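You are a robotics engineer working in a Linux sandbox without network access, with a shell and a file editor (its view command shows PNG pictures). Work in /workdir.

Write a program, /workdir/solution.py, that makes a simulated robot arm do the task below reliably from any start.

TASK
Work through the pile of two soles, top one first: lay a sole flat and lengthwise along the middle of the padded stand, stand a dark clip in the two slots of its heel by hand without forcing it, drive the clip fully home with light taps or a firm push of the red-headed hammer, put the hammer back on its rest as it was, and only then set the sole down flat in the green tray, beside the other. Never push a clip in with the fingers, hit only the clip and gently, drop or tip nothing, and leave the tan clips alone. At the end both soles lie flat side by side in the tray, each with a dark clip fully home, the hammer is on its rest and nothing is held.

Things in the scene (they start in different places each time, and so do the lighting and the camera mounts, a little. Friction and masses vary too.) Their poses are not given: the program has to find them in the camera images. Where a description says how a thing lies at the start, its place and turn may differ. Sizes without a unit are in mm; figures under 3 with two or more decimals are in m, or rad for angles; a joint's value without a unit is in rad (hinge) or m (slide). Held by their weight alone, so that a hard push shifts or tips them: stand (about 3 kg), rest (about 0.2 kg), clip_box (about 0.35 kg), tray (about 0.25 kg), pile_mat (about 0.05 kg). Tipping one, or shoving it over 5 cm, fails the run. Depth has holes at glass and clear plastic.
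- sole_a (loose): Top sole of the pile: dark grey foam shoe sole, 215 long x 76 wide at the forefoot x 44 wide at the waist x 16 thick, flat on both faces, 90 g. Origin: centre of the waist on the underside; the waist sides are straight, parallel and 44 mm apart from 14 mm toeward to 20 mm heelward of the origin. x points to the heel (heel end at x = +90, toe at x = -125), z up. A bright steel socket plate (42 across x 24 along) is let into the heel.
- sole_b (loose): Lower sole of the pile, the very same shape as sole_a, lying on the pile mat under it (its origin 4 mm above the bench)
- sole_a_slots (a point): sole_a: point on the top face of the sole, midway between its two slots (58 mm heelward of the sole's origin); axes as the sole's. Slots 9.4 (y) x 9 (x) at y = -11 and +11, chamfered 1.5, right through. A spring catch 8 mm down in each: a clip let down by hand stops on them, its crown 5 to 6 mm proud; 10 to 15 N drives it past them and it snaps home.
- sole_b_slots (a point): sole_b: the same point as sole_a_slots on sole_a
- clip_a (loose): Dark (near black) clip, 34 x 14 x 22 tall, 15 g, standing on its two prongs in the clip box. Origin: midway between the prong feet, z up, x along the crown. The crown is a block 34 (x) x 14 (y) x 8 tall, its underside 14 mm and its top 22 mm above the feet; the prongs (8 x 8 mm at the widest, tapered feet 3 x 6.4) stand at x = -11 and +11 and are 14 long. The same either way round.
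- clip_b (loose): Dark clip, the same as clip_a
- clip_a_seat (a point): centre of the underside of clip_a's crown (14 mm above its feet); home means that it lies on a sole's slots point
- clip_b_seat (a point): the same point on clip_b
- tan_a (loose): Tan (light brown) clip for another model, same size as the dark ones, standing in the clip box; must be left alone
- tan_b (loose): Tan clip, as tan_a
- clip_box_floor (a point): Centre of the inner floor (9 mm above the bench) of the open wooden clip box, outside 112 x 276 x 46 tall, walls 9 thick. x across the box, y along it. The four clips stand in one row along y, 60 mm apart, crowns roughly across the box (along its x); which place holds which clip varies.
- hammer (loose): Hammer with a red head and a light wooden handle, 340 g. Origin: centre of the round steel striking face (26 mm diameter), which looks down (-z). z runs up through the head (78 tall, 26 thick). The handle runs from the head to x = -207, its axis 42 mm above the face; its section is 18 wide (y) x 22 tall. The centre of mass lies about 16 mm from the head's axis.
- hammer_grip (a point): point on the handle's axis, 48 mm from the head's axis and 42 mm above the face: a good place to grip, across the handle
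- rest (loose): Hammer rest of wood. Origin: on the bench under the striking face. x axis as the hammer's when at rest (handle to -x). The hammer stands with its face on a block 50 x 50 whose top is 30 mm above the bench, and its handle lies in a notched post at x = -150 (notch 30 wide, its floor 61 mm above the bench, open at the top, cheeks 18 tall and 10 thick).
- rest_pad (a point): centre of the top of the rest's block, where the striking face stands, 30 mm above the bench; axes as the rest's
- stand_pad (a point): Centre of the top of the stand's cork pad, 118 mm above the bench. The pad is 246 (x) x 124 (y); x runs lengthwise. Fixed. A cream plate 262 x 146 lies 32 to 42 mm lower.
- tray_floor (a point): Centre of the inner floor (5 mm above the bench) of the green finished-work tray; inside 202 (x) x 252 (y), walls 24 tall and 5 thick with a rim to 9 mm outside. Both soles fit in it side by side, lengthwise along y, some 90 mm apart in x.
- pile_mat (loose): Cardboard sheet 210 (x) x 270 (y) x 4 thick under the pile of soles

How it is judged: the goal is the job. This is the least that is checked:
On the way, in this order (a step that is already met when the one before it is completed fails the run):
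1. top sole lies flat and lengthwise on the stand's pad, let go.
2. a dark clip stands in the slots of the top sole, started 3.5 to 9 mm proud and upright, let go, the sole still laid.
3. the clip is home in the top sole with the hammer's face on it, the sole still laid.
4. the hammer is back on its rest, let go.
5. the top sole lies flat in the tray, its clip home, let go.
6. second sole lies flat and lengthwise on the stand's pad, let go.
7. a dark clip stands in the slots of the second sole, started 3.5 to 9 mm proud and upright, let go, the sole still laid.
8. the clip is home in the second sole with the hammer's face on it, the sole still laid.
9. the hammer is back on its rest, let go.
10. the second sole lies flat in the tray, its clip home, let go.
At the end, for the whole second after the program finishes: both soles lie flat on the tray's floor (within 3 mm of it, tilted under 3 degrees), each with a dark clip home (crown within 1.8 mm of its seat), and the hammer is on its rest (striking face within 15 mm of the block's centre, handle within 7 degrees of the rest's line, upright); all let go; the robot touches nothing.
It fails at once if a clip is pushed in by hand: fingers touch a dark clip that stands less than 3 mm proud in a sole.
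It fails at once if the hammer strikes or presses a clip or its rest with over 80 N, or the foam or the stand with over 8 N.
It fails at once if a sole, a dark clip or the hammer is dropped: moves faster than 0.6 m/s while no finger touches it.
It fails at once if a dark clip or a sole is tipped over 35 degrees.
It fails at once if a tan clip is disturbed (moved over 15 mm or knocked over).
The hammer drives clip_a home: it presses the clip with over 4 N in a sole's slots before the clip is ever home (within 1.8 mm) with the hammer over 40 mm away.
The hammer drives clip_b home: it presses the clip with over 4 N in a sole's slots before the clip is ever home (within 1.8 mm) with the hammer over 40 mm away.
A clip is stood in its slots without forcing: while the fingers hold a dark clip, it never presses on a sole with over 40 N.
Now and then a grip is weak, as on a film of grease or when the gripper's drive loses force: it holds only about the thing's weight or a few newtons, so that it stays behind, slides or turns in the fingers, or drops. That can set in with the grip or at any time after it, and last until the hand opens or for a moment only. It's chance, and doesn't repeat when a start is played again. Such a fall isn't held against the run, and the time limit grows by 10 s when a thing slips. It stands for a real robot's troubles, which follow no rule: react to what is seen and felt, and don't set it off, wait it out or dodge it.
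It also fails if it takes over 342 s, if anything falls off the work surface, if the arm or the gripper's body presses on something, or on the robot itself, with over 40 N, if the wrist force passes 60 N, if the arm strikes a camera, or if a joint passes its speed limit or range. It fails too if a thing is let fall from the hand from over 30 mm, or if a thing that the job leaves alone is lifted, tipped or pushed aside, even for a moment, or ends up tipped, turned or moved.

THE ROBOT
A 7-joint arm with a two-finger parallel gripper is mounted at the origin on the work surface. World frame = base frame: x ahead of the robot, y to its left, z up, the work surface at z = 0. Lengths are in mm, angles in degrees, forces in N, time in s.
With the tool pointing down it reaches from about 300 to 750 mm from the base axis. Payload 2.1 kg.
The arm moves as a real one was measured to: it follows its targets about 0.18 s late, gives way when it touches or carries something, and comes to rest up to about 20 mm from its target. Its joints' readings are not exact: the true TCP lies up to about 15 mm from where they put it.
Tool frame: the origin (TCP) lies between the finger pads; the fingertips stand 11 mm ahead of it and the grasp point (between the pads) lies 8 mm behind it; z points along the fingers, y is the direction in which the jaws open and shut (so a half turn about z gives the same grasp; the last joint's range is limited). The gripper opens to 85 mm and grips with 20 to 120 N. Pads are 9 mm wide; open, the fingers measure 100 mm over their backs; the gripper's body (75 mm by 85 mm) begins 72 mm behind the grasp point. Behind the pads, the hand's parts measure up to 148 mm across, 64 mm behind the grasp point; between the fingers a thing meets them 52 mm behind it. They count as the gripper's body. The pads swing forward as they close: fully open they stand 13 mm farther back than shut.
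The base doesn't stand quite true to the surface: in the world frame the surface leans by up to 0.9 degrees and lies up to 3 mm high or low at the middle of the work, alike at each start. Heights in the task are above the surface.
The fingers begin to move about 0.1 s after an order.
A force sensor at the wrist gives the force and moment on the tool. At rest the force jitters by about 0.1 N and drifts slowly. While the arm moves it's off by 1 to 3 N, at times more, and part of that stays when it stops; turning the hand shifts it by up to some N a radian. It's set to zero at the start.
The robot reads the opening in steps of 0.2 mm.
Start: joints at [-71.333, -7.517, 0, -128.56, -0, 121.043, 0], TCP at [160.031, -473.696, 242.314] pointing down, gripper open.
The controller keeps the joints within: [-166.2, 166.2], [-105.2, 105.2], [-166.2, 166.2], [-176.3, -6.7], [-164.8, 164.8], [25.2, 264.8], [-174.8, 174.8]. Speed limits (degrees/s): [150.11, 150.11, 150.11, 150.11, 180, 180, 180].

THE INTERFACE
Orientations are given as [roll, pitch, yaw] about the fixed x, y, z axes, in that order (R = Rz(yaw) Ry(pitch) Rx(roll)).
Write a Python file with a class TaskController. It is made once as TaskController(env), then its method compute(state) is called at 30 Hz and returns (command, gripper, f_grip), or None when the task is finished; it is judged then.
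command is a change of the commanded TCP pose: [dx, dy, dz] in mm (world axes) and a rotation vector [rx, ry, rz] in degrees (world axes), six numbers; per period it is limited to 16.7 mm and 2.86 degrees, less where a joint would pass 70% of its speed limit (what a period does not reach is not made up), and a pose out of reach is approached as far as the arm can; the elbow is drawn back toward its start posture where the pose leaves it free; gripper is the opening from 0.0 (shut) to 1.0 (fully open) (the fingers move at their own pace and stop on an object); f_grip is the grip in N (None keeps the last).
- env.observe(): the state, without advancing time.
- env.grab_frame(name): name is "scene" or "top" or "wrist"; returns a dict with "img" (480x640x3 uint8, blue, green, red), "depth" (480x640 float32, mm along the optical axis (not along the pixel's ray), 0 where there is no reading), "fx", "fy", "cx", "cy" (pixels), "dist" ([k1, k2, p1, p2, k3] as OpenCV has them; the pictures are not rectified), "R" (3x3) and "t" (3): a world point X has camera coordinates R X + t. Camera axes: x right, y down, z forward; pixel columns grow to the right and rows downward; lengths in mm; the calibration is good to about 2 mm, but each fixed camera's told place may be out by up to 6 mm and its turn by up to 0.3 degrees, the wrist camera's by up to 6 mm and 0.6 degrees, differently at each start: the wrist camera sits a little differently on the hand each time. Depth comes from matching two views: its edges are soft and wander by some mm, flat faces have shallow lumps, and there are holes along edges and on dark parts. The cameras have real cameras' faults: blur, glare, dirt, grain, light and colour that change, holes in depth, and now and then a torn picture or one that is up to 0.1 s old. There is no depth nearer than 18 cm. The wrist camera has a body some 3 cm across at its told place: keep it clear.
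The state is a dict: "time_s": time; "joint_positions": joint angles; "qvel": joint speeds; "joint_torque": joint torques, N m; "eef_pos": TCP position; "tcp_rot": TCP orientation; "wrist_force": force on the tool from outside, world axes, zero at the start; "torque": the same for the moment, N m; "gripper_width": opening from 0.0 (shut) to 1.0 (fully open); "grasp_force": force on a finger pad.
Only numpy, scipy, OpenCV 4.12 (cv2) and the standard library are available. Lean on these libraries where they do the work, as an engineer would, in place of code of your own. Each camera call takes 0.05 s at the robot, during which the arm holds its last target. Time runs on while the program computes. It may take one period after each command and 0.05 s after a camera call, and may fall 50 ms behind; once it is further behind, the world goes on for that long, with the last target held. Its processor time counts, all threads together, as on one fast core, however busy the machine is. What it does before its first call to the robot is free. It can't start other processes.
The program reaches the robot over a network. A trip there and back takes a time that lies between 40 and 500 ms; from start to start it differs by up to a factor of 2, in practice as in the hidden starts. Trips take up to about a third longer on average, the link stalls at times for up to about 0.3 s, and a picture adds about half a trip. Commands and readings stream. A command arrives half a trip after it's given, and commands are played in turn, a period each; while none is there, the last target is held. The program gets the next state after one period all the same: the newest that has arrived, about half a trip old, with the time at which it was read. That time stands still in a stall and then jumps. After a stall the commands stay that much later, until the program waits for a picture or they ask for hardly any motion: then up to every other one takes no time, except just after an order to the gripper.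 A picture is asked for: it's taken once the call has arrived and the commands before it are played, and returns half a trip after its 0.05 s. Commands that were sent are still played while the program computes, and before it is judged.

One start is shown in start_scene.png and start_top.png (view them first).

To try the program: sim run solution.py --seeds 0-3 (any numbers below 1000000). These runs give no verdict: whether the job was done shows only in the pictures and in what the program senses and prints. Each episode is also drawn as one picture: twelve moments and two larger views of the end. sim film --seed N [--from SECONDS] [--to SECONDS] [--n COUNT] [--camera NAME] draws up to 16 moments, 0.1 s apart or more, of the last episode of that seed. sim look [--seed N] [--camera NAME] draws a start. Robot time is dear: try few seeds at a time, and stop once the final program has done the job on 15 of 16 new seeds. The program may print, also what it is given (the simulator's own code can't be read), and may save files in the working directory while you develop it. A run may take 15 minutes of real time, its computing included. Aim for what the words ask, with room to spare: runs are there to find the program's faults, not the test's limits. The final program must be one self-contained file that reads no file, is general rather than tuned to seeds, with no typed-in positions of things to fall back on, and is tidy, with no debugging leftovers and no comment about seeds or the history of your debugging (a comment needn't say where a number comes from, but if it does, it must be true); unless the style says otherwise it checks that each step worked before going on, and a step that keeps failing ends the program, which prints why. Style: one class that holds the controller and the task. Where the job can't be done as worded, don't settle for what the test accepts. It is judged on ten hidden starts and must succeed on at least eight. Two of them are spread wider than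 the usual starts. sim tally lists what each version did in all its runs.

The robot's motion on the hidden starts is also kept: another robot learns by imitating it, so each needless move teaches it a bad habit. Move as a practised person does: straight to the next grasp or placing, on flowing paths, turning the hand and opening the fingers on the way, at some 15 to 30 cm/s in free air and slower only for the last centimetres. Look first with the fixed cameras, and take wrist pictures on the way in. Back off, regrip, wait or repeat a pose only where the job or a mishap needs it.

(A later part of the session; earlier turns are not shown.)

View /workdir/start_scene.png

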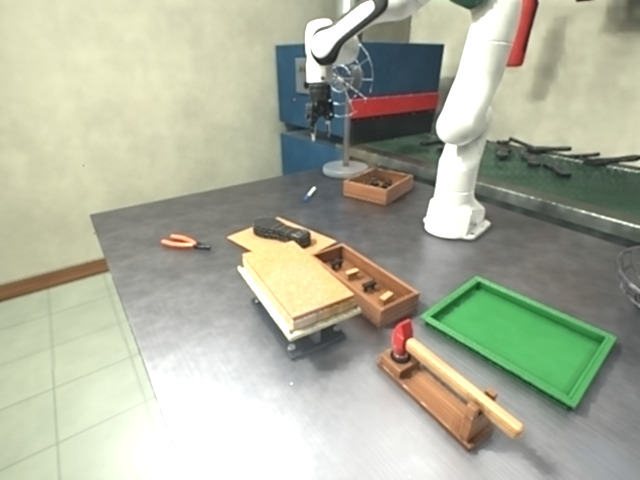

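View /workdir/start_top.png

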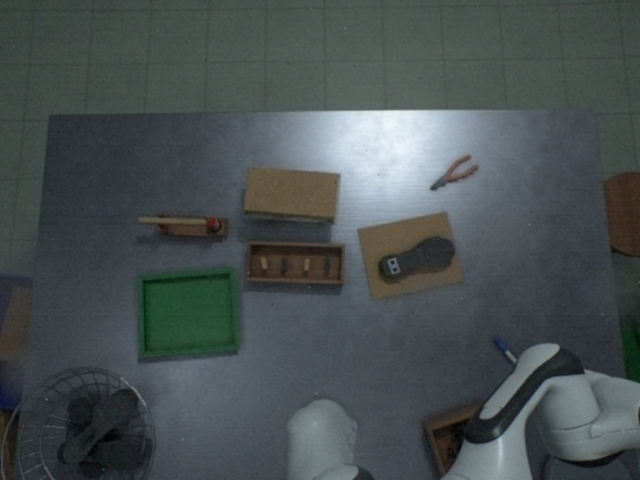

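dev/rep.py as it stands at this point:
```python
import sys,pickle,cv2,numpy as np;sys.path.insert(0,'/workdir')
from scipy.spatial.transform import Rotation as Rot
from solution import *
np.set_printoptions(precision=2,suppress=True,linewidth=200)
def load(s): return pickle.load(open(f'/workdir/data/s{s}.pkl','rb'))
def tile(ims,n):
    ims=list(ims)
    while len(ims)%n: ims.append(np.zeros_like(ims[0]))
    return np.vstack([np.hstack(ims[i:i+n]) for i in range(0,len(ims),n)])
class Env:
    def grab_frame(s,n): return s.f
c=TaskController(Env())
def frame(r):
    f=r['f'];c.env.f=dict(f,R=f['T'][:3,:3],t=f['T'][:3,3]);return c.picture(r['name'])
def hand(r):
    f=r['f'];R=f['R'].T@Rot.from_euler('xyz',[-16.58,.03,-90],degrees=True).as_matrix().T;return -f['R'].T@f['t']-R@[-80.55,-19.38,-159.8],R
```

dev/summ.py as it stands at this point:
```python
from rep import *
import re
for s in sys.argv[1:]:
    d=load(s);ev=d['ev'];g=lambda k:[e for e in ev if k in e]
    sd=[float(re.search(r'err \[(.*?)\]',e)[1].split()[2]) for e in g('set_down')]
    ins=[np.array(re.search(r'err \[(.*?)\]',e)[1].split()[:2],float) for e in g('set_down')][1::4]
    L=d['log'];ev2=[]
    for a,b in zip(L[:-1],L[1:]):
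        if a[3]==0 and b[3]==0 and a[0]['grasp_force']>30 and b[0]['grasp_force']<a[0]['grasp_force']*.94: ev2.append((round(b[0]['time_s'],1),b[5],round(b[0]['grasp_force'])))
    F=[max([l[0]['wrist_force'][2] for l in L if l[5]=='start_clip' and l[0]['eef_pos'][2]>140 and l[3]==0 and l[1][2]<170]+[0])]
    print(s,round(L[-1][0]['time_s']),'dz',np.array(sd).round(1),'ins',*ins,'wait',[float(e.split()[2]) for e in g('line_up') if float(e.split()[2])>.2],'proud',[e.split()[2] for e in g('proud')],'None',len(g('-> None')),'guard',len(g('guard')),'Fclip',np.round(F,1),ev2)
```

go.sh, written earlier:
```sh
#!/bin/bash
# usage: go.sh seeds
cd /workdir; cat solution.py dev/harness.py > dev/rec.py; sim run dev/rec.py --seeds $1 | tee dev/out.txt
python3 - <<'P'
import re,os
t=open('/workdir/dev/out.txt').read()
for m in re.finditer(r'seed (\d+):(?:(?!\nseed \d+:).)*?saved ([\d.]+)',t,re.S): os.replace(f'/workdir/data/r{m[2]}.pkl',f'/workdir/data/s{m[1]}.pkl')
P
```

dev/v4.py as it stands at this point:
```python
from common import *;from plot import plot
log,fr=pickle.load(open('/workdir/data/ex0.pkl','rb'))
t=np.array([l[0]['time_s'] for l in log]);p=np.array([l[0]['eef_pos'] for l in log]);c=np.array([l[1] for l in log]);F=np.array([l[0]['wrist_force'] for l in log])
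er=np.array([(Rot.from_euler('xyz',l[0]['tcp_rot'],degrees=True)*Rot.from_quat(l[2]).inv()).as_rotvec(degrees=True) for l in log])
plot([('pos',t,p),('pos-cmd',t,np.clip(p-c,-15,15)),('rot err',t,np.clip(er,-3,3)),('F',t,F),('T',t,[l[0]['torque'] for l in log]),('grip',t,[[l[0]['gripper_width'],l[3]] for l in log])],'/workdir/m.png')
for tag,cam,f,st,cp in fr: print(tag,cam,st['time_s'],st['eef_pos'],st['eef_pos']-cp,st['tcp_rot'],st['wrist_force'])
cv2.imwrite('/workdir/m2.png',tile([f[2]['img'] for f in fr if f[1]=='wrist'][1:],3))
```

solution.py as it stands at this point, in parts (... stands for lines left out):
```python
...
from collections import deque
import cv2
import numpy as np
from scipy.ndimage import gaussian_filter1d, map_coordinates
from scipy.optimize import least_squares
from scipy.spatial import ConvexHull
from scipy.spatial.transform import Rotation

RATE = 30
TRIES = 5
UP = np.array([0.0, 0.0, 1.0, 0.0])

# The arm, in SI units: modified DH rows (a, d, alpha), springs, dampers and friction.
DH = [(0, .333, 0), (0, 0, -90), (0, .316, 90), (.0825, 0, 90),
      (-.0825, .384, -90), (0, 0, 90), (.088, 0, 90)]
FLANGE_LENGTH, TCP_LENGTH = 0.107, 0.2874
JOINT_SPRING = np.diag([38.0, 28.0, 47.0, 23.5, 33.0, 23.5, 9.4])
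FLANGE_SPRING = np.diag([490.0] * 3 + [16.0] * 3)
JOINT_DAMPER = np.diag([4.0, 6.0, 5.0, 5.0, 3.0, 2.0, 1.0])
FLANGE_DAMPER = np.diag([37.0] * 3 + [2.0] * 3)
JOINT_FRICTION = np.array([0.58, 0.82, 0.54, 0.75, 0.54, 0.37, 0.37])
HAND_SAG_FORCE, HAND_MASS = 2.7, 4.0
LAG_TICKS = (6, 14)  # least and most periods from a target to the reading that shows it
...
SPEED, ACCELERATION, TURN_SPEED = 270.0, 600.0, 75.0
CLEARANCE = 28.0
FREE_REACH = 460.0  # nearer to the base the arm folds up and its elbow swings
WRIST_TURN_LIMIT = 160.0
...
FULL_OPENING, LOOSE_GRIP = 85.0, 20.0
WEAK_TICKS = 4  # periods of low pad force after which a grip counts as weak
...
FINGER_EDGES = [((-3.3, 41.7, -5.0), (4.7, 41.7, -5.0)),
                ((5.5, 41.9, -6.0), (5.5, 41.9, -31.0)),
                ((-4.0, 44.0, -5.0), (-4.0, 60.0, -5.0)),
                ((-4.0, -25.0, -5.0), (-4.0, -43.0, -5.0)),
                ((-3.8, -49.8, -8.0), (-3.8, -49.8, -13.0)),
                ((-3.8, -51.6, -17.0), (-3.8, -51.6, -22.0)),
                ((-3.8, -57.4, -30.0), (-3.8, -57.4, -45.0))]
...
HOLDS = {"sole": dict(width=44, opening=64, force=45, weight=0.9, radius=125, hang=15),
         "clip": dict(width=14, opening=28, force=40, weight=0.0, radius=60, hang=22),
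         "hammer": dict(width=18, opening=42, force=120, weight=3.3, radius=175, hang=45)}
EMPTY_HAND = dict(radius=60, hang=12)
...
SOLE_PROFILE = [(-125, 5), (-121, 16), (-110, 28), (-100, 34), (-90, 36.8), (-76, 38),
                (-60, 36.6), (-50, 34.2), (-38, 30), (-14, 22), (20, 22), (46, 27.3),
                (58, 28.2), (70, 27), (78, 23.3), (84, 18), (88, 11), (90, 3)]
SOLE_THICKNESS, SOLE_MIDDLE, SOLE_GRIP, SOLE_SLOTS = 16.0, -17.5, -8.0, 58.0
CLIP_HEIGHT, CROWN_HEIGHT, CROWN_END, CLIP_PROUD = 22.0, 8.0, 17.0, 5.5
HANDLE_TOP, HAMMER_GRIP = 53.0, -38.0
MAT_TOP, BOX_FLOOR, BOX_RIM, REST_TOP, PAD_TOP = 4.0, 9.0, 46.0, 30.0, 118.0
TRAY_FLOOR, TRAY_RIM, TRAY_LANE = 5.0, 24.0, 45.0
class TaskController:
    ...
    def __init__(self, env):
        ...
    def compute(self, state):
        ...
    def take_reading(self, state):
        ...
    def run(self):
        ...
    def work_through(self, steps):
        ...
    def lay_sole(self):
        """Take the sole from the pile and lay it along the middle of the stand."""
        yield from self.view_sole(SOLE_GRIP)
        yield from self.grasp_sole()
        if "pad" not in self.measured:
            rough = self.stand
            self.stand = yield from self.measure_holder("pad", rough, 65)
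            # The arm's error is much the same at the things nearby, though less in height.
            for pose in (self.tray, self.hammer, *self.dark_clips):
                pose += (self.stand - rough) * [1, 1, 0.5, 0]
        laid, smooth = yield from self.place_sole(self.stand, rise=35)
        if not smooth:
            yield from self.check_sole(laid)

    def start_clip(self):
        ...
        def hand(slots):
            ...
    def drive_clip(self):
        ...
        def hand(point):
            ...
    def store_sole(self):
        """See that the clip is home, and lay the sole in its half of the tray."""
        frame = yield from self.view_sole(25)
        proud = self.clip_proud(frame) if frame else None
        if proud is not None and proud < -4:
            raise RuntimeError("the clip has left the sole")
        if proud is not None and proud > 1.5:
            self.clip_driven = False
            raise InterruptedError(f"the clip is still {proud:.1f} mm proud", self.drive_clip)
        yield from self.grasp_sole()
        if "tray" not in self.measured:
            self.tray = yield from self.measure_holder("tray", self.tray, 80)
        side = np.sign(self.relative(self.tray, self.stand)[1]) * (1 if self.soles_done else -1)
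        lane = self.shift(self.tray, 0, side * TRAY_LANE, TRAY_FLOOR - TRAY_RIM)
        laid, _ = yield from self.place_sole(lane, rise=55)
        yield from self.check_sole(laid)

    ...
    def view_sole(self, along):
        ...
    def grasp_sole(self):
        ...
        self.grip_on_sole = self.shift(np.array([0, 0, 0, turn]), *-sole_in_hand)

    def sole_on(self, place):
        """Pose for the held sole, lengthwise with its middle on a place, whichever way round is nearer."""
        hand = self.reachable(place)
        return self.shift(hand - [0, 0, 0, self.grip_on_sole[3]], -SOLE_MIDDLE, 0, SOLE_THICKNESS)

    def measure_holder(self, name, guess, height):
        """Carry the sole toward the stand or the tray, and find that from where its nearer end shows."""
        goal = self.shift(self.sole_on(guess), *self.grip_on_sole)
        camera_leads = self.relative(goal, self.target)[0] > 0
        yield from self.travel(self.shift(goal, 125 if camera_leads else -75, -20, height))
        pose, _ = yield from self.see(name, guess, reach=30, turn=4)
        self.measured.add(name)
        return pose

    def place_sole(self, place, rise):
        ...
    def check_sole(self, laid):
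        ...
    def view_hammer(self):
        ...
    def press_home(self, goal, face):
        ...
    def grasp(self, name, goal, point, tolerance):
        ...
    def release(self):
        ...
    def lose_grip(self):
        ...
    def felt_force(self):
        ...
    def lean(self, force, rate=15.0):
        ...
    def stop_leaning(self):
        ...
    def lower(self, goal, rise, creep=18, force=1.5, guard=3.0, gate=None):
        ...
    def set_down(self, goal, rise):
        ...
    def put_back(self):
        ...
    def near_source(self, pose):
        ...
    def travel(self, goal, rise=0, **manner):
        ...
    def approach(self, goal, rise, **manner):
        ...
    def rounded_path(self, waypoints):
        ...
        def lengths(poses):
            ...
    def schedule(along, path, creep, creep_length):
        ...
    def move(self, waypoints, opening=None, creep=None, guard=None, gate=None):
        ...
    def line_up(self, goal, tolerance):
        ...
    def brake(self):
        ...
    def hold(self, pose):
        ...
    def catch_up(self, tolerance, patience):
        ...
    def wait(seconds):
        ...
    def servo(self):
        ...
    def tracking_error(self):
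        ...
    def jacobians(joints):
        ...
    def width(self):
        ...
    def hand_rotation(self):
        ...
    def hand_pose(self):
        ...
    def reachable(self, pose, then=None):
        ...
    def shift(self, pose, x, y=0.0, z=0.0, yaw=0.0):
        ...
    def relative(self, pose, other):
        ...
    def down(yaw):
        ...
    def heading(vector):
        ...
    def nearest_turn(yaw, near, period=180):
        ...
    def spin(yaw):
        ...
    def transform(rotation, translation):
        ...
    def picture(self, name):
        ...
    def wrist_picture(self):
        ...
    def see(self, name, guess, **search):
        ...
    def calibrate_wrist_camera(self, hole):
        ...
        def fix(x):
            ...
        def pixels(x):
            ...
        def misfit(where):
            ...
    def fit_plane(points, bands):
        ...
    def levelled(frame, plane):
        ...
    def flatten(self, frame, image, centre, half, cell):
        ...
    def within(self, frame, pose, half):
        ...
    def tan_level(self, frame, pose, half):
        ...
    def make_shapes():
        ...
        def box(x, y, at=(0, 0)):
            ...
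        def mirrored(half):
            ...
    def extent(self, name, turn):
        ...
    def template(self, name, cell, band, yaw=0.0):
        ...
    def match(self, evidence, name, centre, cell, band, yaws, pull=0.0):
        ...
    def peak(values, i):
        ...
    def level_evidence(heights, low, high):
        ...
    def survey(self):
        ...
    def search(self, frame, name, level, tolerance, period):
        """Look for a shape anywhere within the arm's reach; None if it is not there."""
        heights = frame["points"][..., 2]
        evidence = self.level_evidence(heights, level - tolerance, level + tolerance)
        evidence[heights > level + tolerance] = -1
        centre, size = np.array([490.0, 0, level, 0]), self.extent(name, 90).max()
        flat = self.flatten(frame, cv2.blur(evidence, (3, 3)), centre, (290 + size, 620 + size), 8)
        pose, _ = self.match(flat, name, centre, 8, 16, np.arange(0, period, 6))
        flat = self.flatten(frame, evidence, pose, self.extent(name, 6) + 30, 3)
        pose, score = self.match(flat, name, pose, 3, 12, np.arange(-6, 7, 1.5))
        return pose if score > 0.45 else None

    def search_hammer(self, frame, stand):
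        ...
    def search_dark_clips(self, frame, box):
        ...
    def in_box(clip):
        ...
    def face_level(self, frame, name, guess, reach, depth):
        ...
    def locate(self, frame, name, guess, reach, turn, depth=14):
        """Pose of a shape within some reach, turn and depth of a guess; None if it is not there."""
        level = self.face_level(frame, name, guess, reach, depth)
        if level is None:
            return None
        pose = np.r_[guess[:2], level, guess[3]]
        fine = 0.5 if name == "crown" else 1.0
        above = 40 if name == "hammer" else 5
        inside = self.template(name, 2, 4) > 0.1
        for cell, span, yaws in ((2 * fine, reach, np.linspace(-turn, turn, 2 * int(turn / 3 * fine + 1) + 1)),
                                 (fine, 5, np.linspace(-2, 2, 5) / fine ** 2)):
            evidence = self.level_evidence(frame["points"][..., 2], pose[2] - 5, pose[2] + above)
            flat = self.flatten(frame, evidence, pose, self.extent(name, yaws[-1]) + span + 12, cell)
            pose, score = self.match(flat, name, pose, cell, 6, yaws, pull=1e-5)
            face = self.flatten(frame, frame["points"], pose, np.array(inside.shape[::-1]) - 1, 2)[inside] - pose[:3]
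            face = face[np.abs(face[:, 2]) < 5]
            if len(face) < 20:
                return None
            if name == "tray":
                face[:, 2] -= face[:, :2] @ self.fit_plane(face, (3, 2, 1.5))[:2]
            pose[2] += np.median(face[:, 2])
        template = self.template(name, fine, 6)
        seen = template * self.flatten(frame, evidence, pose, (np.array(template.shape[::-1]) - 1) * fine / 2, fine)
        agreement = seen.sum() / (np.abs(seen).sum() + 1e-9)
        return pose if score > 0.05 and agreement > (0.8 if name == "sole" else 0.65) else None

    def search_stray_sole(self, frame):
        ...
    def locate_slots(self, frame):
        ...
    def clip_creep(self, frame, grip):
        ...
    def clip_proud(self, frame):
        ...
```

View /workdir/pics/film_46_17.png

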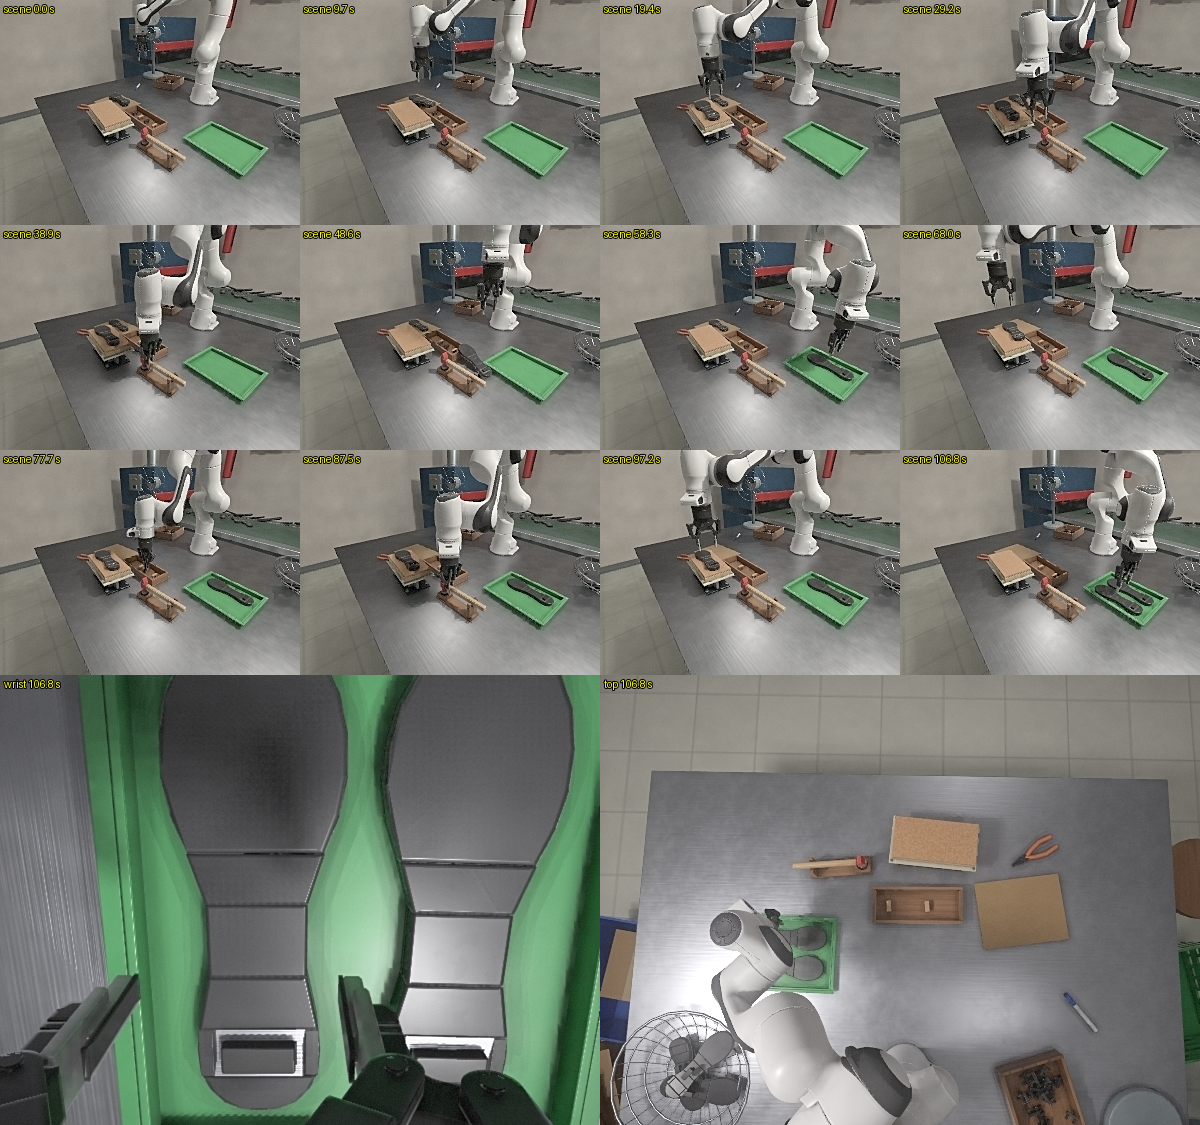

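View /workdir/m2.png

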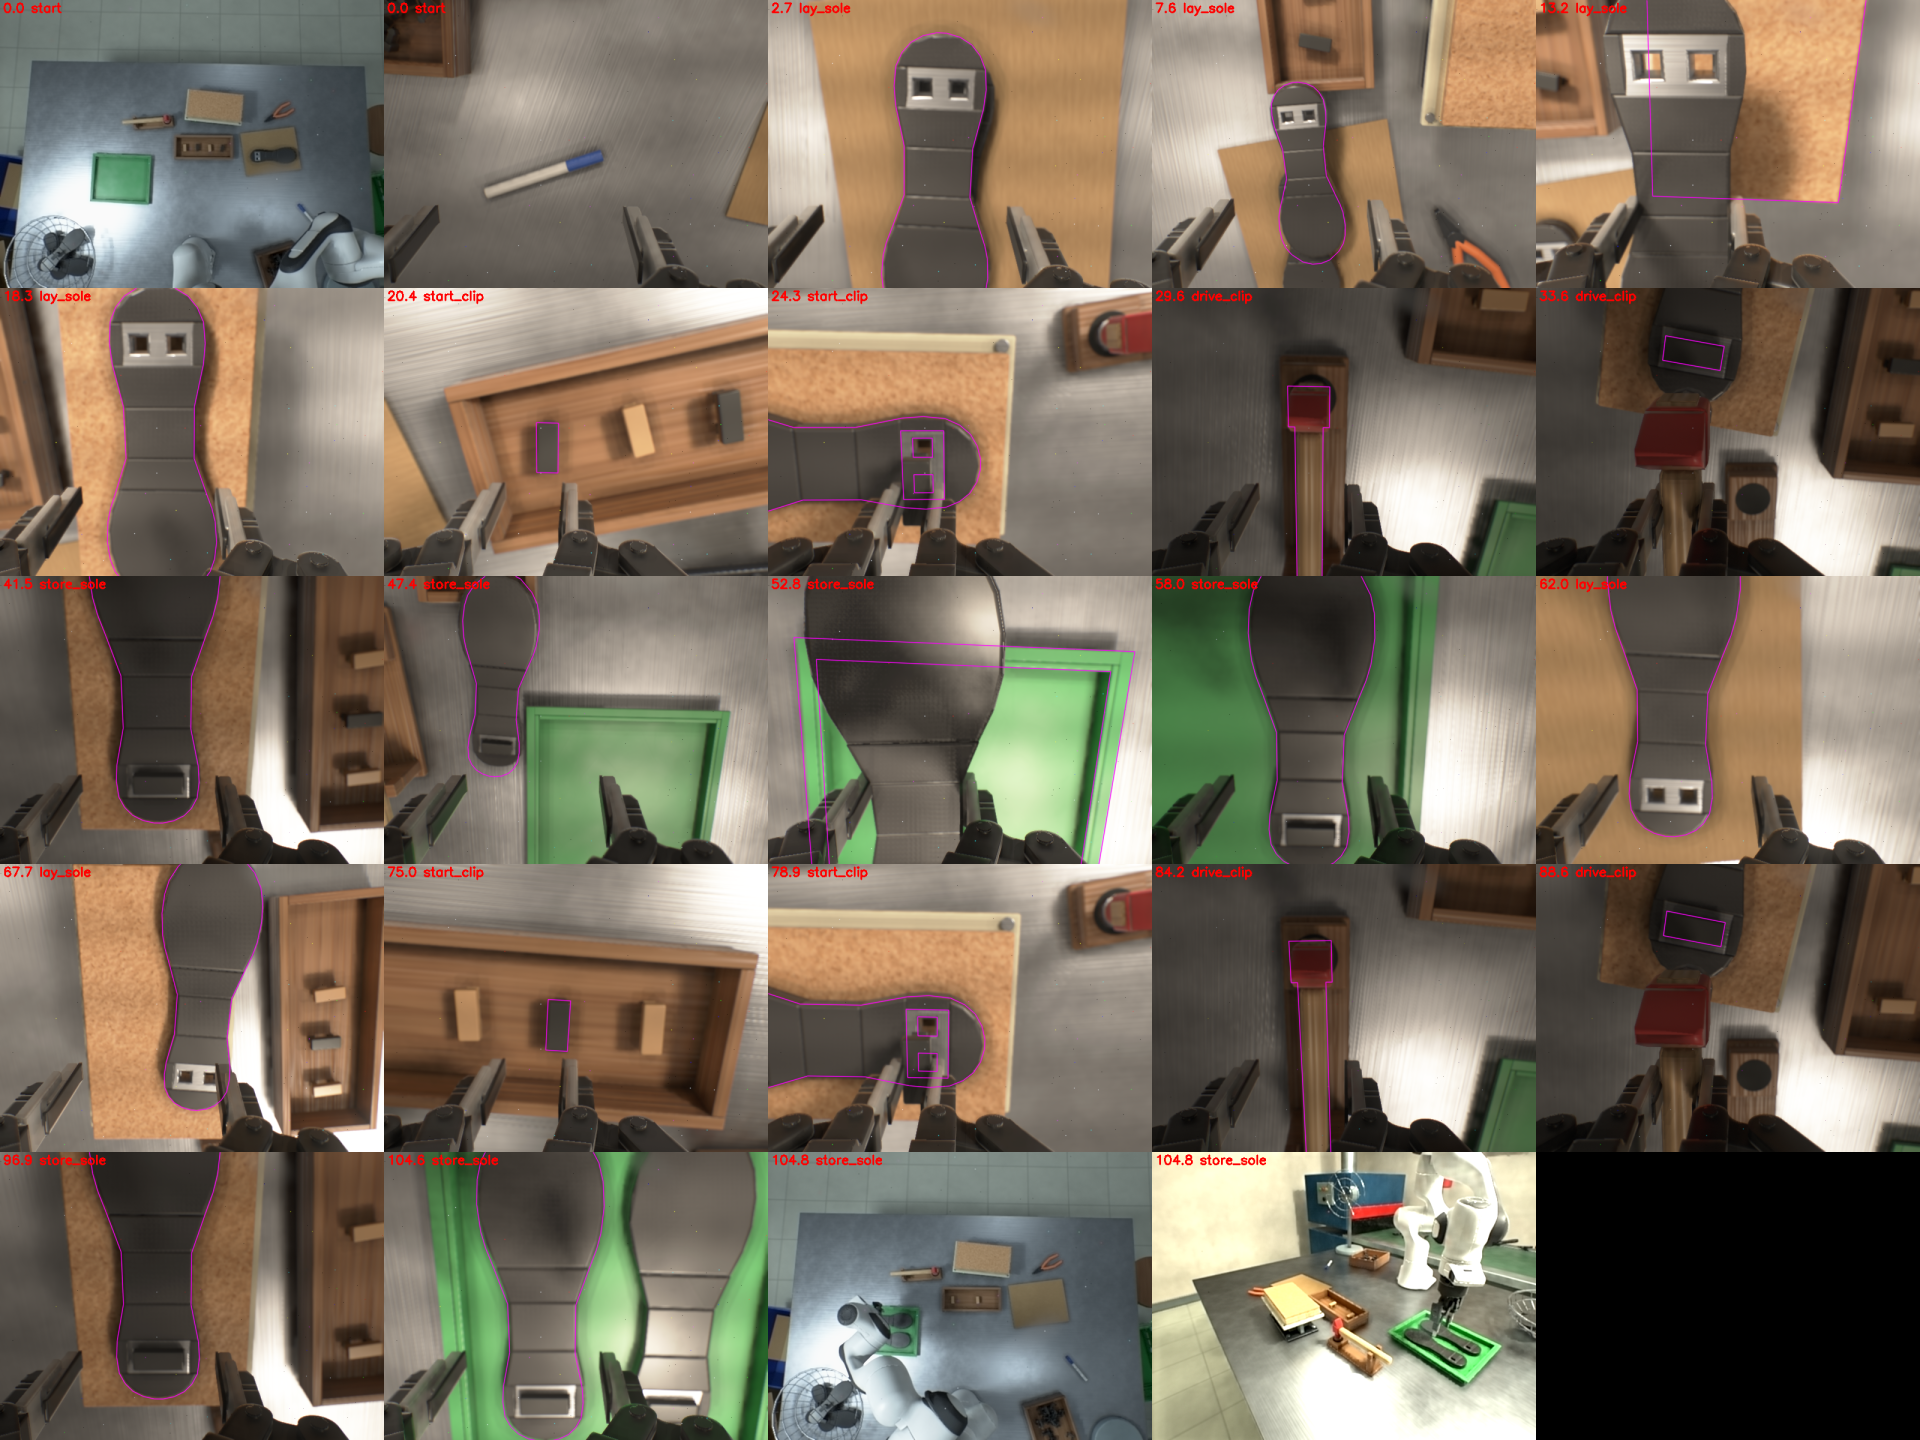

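```bash
cd /workdir/dev && cat > marg.py <<'P'
from rep import *
import solution,inspect,textwrap
src=textwrap.dedent(inspect.getsource(TaskController.locate)).replace("    return pose if score","    self._m=(score,agreement)\n    return pose if score")
ns=dict(vars(solution));exec(src,ns);TaskController.locate=ns['locate']
M={};K=dict(pad=dict(reach=30,turn=4),tray=dict(reach=30,turn=4))
for s in [int(a) for a in sys.argv[1:]]:
    d=load(s);soles=[]
    for r in d['fr']:
        for n,g,a,k,p in r['calls']:
            if n=='plate' or g is None: continue
            if n=='sole' and r['tag']=='lay_sole' and p is not None and p[2]<60: soles.append(p)
            f=frame(r);q=c.locate(f,n,g,*a,**k)
            M.setdefault((n,r['tag']),[]).append(c._m)
    # top
    r=d['fr'][0];f=r['f'];c.env.f=dict(f,R=f['T'][:3,:3],t=f['T'][:3,3])
    sc=[];om=c.match
    def m(*a,**k):
        x=om(*a,**k);sc.append((a[1],round(float(x[1]),2)));return x
    lv=[];ot=c.tan_level
    def t(*a):
        x=ot(*a);lv.append(x);return x
    c.match=m;c.tan_level=t;c.survey();del c.match,c.tan_level
    print(s,'pile',c.relative(soles[0],soles[-1]),[x for x in sc[1:8:2]],np.sort(lv))
for k,v in M.items(): v=np.array(v);print(k,len(v),'score',np.sort(v[:,0])[:3],'agree',np.sort(v[:,1])[:4],np.median(v[:,1]))
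P
python3 marg.py 1 2 3 4 5 6 7 8 9 10 11 12 13 14 15 16 1017
```

```text
1 pile [ -4.23   1.94 -15.87   8.79] [('pad', 0.92), ('box', 0.83), ('tray', 0.84), ('sole', 0.92)] [ 82.  84. 193. 194.]
2 pile [ -0.33   0.89 -15.34 -11.61] [('pad', 0.92), ('box', 0.84), ('tray', 0.85), ('sole', 0.85)] [ 52.  54. 142. 146.]
3 pile [  2.9   -6.44 -15.61   5.28] [('pad', 0.89), ('box', 0.84), ('tray', 0.8), ('sole', 0.88)] [ 50.  52. 137. 139.]
4 pile [ -3.89  -8.32 -15.65 -11.75] [('pad', 0.89), ('box', 0.84), ('tray', 0.83), ('sole', 0.87)] [ 59.  69. 185. 199.]
5 pile [ -5.49  -7.97 -15.48   3.12] [('pad', 0.86), ('box', 0.81), ('tray', 0.82), ('sole', 0.89)] [ 57.  58. 169. 174.]
6 pile [ -3.3   -9.   -15.65  11.61] [('pad', 0.89), ('box', 0.83), ('tray', 0.84), ('sole', 0.91)] [ 58.  76. 154. 175.]
7 pile [  4.47  -0.92 -15.84 -12.51] [('pad', 0.88), ('box', 0.81), ('tray', 0.83), ('sole', 0.88)] [ 66.  67. 170. 176.]
8 pile [ 10.61  -4.93 -15.52   6.22] [('pad', 0.89), ('box', 0.84), ('tray', 0.83), ('sole', 0.88)] [ 34.  35. 121. 127.]
9 pile [ -3.22  -8.99 -15.28   4.8 ] [('pad', 0.88), ('box', 0.84), ('tray', 0.83), ('sole', 0.9)] [104. 105. 249. 250.]
10 pile [ -0.47  -7.57 -15.11   9.22] [('pad', 0.88), ('box', 0.8), ('tray', 0.82), ('sole', 0.85)] [ 80.  83. 190. 195.]
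11 pile [  7.29   4.86 -15.38  -4.23] [('pad', 0.88), ('box', 0.85), ('tray', 0.79), ('sole', 0.9)] [126. 129. 224. 255.]
12 pile [  8.27   0.06 -16.13   0.69] [('pad', 0.87), ('box', 0.84), ('tray', 0.81), ('sole', 0.88)] [ 62.  70. 165. 166.]
13 pile [  2.96  -6.   -15.57  -0.25] [('pad', 0.89), ('box', 0.85), ('tray', 0.83), ('sole', 0.89)] [ 49.  50. 123. 125.]
14 pile [ -1.45  -0.3  -15.41   6.87] [('pad', 0.92), ('box', 0.84), ('tray', 0.84), ('sole', 0.9)] [ 72.  79. 172. 178.]
15 pile [ -3.49   4.81 -16.29   3.08] [('pad', 0.9), ('box', 0.79), ('tray', 0.81), ('sole', 0.89)] [ 67.  69. 151. 155.]
16 pile [ -1.07  -7.54 -16.01  -4.19] [('pad', 0.9), ('box', 0.78), ('tray', 0.76), ('sole', 0.89)] [ 98.  98. 203. 205.]
1017 pile [ -7.25  -6.43 -15.38  -1.56] [('pad', 0.91), ('box', 0.82), ('tray', 0.81), ('sole', 0.89)] [ 56.  58. 162. 163.]
('sole', 'lay_sole') 38 score [0.49 0.49 0.51] agree [0.98 0.98 0.98 0.98] 0.985221266746521
('pad', 'lay_sole') 17 score [0.1  0.11 0.16] agree [0.98 0.98 0.98 0.98] 0.9877094030380249
('crown', 'start_clip') 35 score [0.65 0.65 0.67] agree [0.97 0.97 0.97 0.97] 0.9857378005981445
('sole', 'start_clip') 37 score [0.35 0.36 0.38] agree [0.97 0.97 0.97 0.97] 0.9705119132995605
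('hammer', 'drive_clip') 36 score [0.24 0.26 0.27] agree [0.94 0.94 0.94 0.94] 0.9541067183017731
('crown', 'drive_clip') 34 score [0.84 0.85 0.85] agree [0.99 0.99 0.99 0.99] 0.9925373792648315
('sole', 'store_sole') 68 score [0.53 0.53 0.54] agree [0.99 0.99 0.99 0.99] 0.992804616689682
('tray', 'store_sole') 17 score [0.18 0.18 0.18] agree [0.9  0.9  0.9  0.91] 0.9679024815559387
```

```bash
cd /workdir/dev && cat > pads.py <<'P'
from rep import *
ims=[]
for s in [int(a) for a in sys.argv[1:]]:
    d=load(s)
    for r in d['fr']:
        for n,g,a,k,p in r['calls']:
            if n!='pad': continue
            f=r['f'];im=f['img'].copy();im[f['depth']==0]//=2
            P=c.shapes[n][0]@c.spin(p[3]).T+p[:2];P=np.c_[P,np.full(len(P),p[2])]
            P=np.vstack([np.linspace(P[i],P[(i+1)%4],20) for i in range(4)])
            cv2.polylines(im,[np.int32(cv2.projectPoints(P@f['T'][:3,:3].T+f['T'][:3,3],np.zeros(3),np.zeros(3),f['K'],f['dist'])[0]*16)],True,(255,0,255),2,16,4)
            cv2.putText(im,f"{s} "+[e for e in d['ev'] if 'locate pad' in e][0].split()[-1],(5,30),0,1,(0,0,255),2);ims.append(im)
cv2.imwrite('/workdir/m2.png',cv2.resize(tile(ims,5),None,fx=.5,fy=.5,interpolation=3))
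P
python3 pads.py 1 2 3 4 5 6 7 8 9 10 11 12 13 14 15 16 1017
```

View /workdir/m2.png

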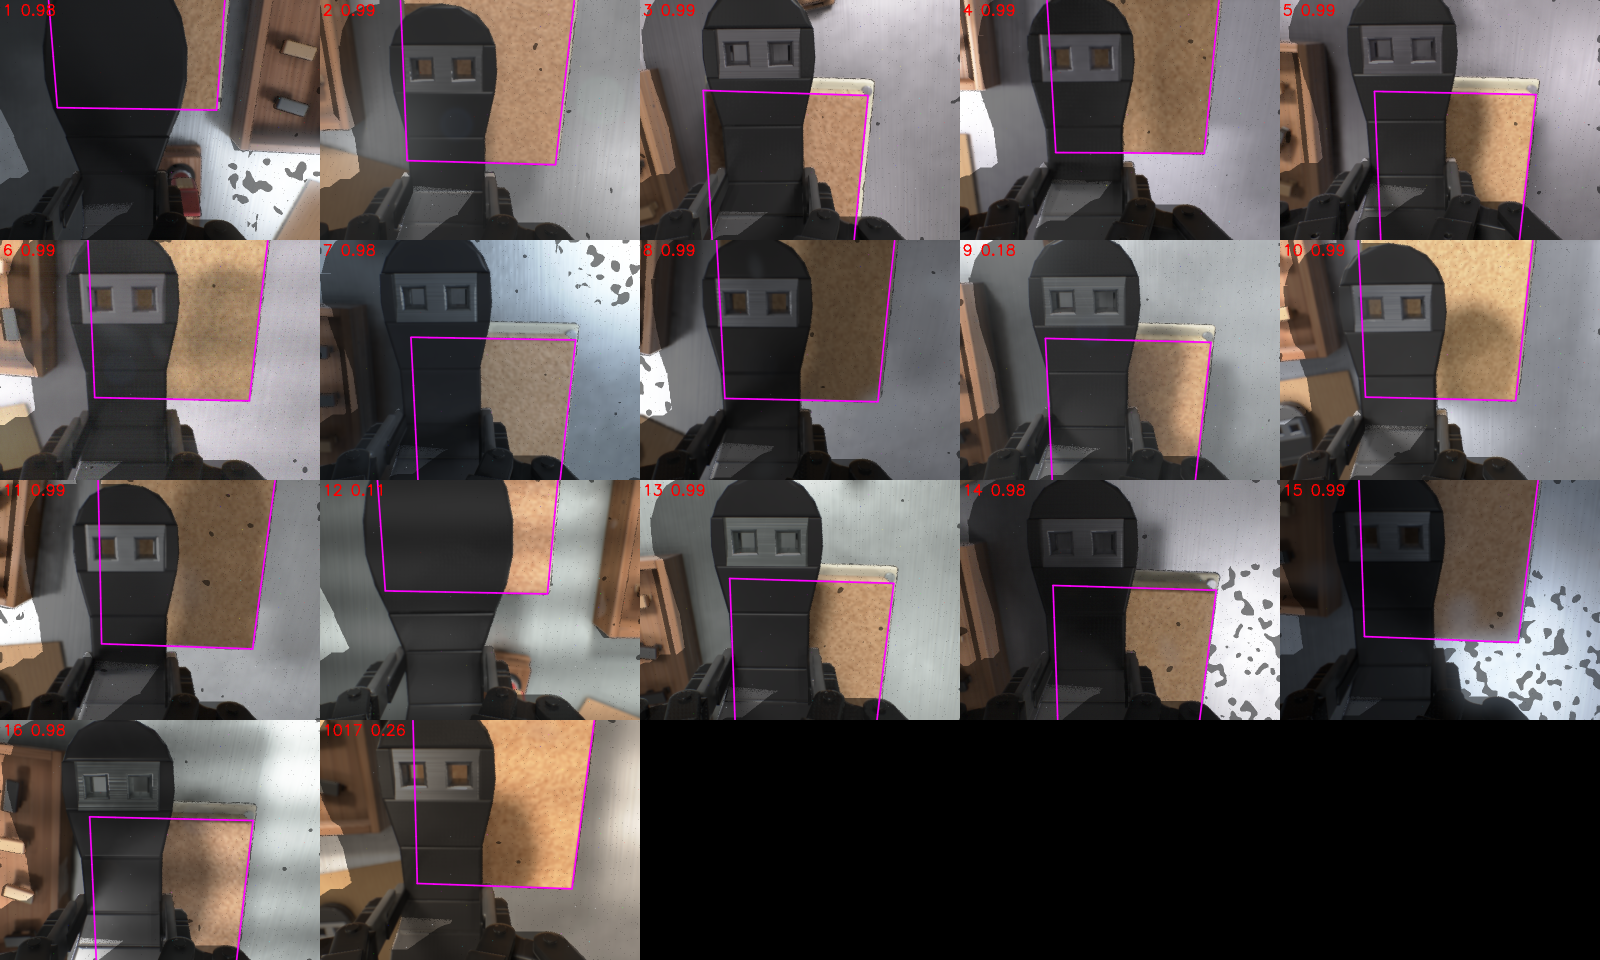

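```bash
cd /workdir && python3 - <<'P'
s=open('solution.py').read()
def rep(a,b):
    global s
    assert s.count(a)==1,a
    s=s.replace(a,b)
rep('self.measure_holder("pad", rough, 65)','self.measure_holder("pad", rough, aside=30, height=65)')
rep('self.measure_holder("tray", self.tray, 80)','self.measure_holder("tray", self.tray, aside=20, height=80)')
rep('def measure_holder(self, name, guess, height):','def measure_holder(self, name, guess, aside, height):')
rep('125 if camera_leads else -75, -20, height','125 if camera_leads else -75, -aside, height')
rep('''        yield from self.view_sole(SOLE_GRIP)
        yield from self.grasp_sole()
        if "pad"''','''        yield from self.view_sole(SOLE_GRIP)
        if "pile" not in self.measured:
            self.other_sole = self.sole - SOLE_THICKNESS * UP
            self.measured.add("pile")
        yield from self.grasp_sole()
        if "pad"''')
rep("# The arm, in SI units: modified DH rows (a, d, alpha), springs, dampers and friction.","# The arm: modified DH rows (a and d in m, alpha in degrees); springs, dampers and friction in SI units.")
open('solution.py','w').write(s)
P
cd dev && ./go.sh 18-21 && python3 summ.py 18 19 20 21; for s in 18 19 20 21; do python3 show.py $s | grep -E "creep|None|calib" | tr '\n' ';'; echo; done; sim tally | tail -3
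```

```text
seed 18: ran (87.66 s, 1.61 s of it while the program computed)
  peaks (forces smoothed over 0.04 s; joint_speed as a share of its limit): {'wrist_N': 12.2, 'joint_speed': 0.46}
  printed:
    Both soles are in the tray with their clips home.
    saved 23634.32
seed 19: ran (92.37 s, 1.69 s of it while the program computed)
  peaks (forces smoothed over 0.04 s; joint_speed as a share of its limit): {'wrist_N': 11.52, 'joint_speed': 0.48}
  printed:
       7.8 WEAK 9.91 43.11 lay_sole
    7.9 s, lay_sole: the grip on the sole is weak
    8.1 s, lay_sole: the sole slipped out of the fingers
      14.4 WEAK 26.10 42.23 lay_sole
    Both soles are in the tray with their clips home.
    saved 23656.37
seed 20: ran (93.57 s, 1.77 s of it while the program computed)
  peaks (forces smoothed over 0.04 s; joint_speed as a share of its limit): {'wrist_N': 11.65, 'joint_speed': 0.47}
  printed:
       7.2 WEAK 9.43 43.33 lay_sole
    7.3 s, lay_sole: the grip on the sole is weak
    7.6 s, lay_sole: the sole slipped out of the fingers
      10.7 WEAK 10.00 43.33 lay_sole
    10.8 s, lay_sole: the grip on the sole is weak
    11.0 s, lay_sole: the sole slipped out of the fingers
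    Both soles are in the tray with their clips home.
    saved 23676.94
seed 21: ran (87.59 s, 1.57 s of it while the program computed)
  peaks (forces smoothed over 0.04 s; joint_speed as a share of its limit): {'wrist_N': 12.33, 'joint_speed': 0.48}
  printed:
      58.6 WEAK 23.21 12.32 start_clip
      60.1 WEAK 21.95 12.32 start_clip
      61.1 WEAK 21.95 12.32 start_clip
    Both soles are in the tray with their clips home.
    saved 23629.02
seed 18 drawn, picture: /workdir/pics/film_50_18.png
seed 19 drawn, picture: /workdir/pics/film_50_19.png
seed 20 drawn, picture: /workdir/pics/film_50_20.png
seed 21 drawn, picture: /workdir/pics/film_50_21.png
4 run
18 85 dz [-1.  -0.2  0.3 -1.6 -0.9 -0.3  0.3  0.6] ins [-0.49 -0.05] [-0.38 -0.24] wait [] proud ['-0.14', '-0.21'] None 0 guard 0 Fclip [2.9] []
19 90 dz [ 3.8  0.   0.3 -1.4 -0.8 -0.4  0.1  0.8] ins [-0.9   0.14] [-0.86  0.1 ] wait [] proud ['-0.23', '-0.23'] None 0 guard 0 Fclip [2.3] [(7.8, 'lay_sole', 10), (14.4, 'lay_sole', 26)]
20 91 dz [-1.4 -0.6  0.4 -0.2 -1.1 -0.6  0.3  1.2] ins [-0.61 -0.23] [-0.63  0.54] wait [] proud ['-0.08', '-0.09'] None 0 guard 0 Fclip [2.6] [(7.2, 'lay_sole', 41), (7.2, 'lay_sole', 9), (10.6, 'lay_sole', 27)]
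21 85 dz [ 0.1  0.1  0.3  0.3  0.7 -0.3  0.5  2.2] ins [-0.78 -0.16] [-0.63  0.65] wait [] proud ['-0.18', '-0.24'] None 0 guard 0 Fclip [2.] [(58.6, 'start_clip', 32), (58.6, 'start_clip', 23)]
  18.3 creep 0.00;  60.0 creep 0.25;  85.6 calib [ 1.51  3.18 -2.32];
  24.1 creep 0.75;  65.7 creep 0.25;  90.4 calib [-2.5   0.19  1.27];
  25.5 creep -0.25;  66.9 creep -0.25;  91.7 calib [ 0.53 -0.74 -1.74];
  17.3 creep 0.00;  60.1 creep -0.75;  85.4 calib [ 0.7  -2.59 -0.82];
version 9, dev/recdrop.py: 1 runs, on seeds 17; peak wrist force 11 N, highest fall 90 mm, largest shift of a thing to be left alone 0 mm
version 10, dev/rec.py: 4 runs, on seeds 18-21; peak wrist force 12 N, highest fall 2 mm, largest shift of a thing to be left alone 0 mm
The program as it stands hasn't run.
```

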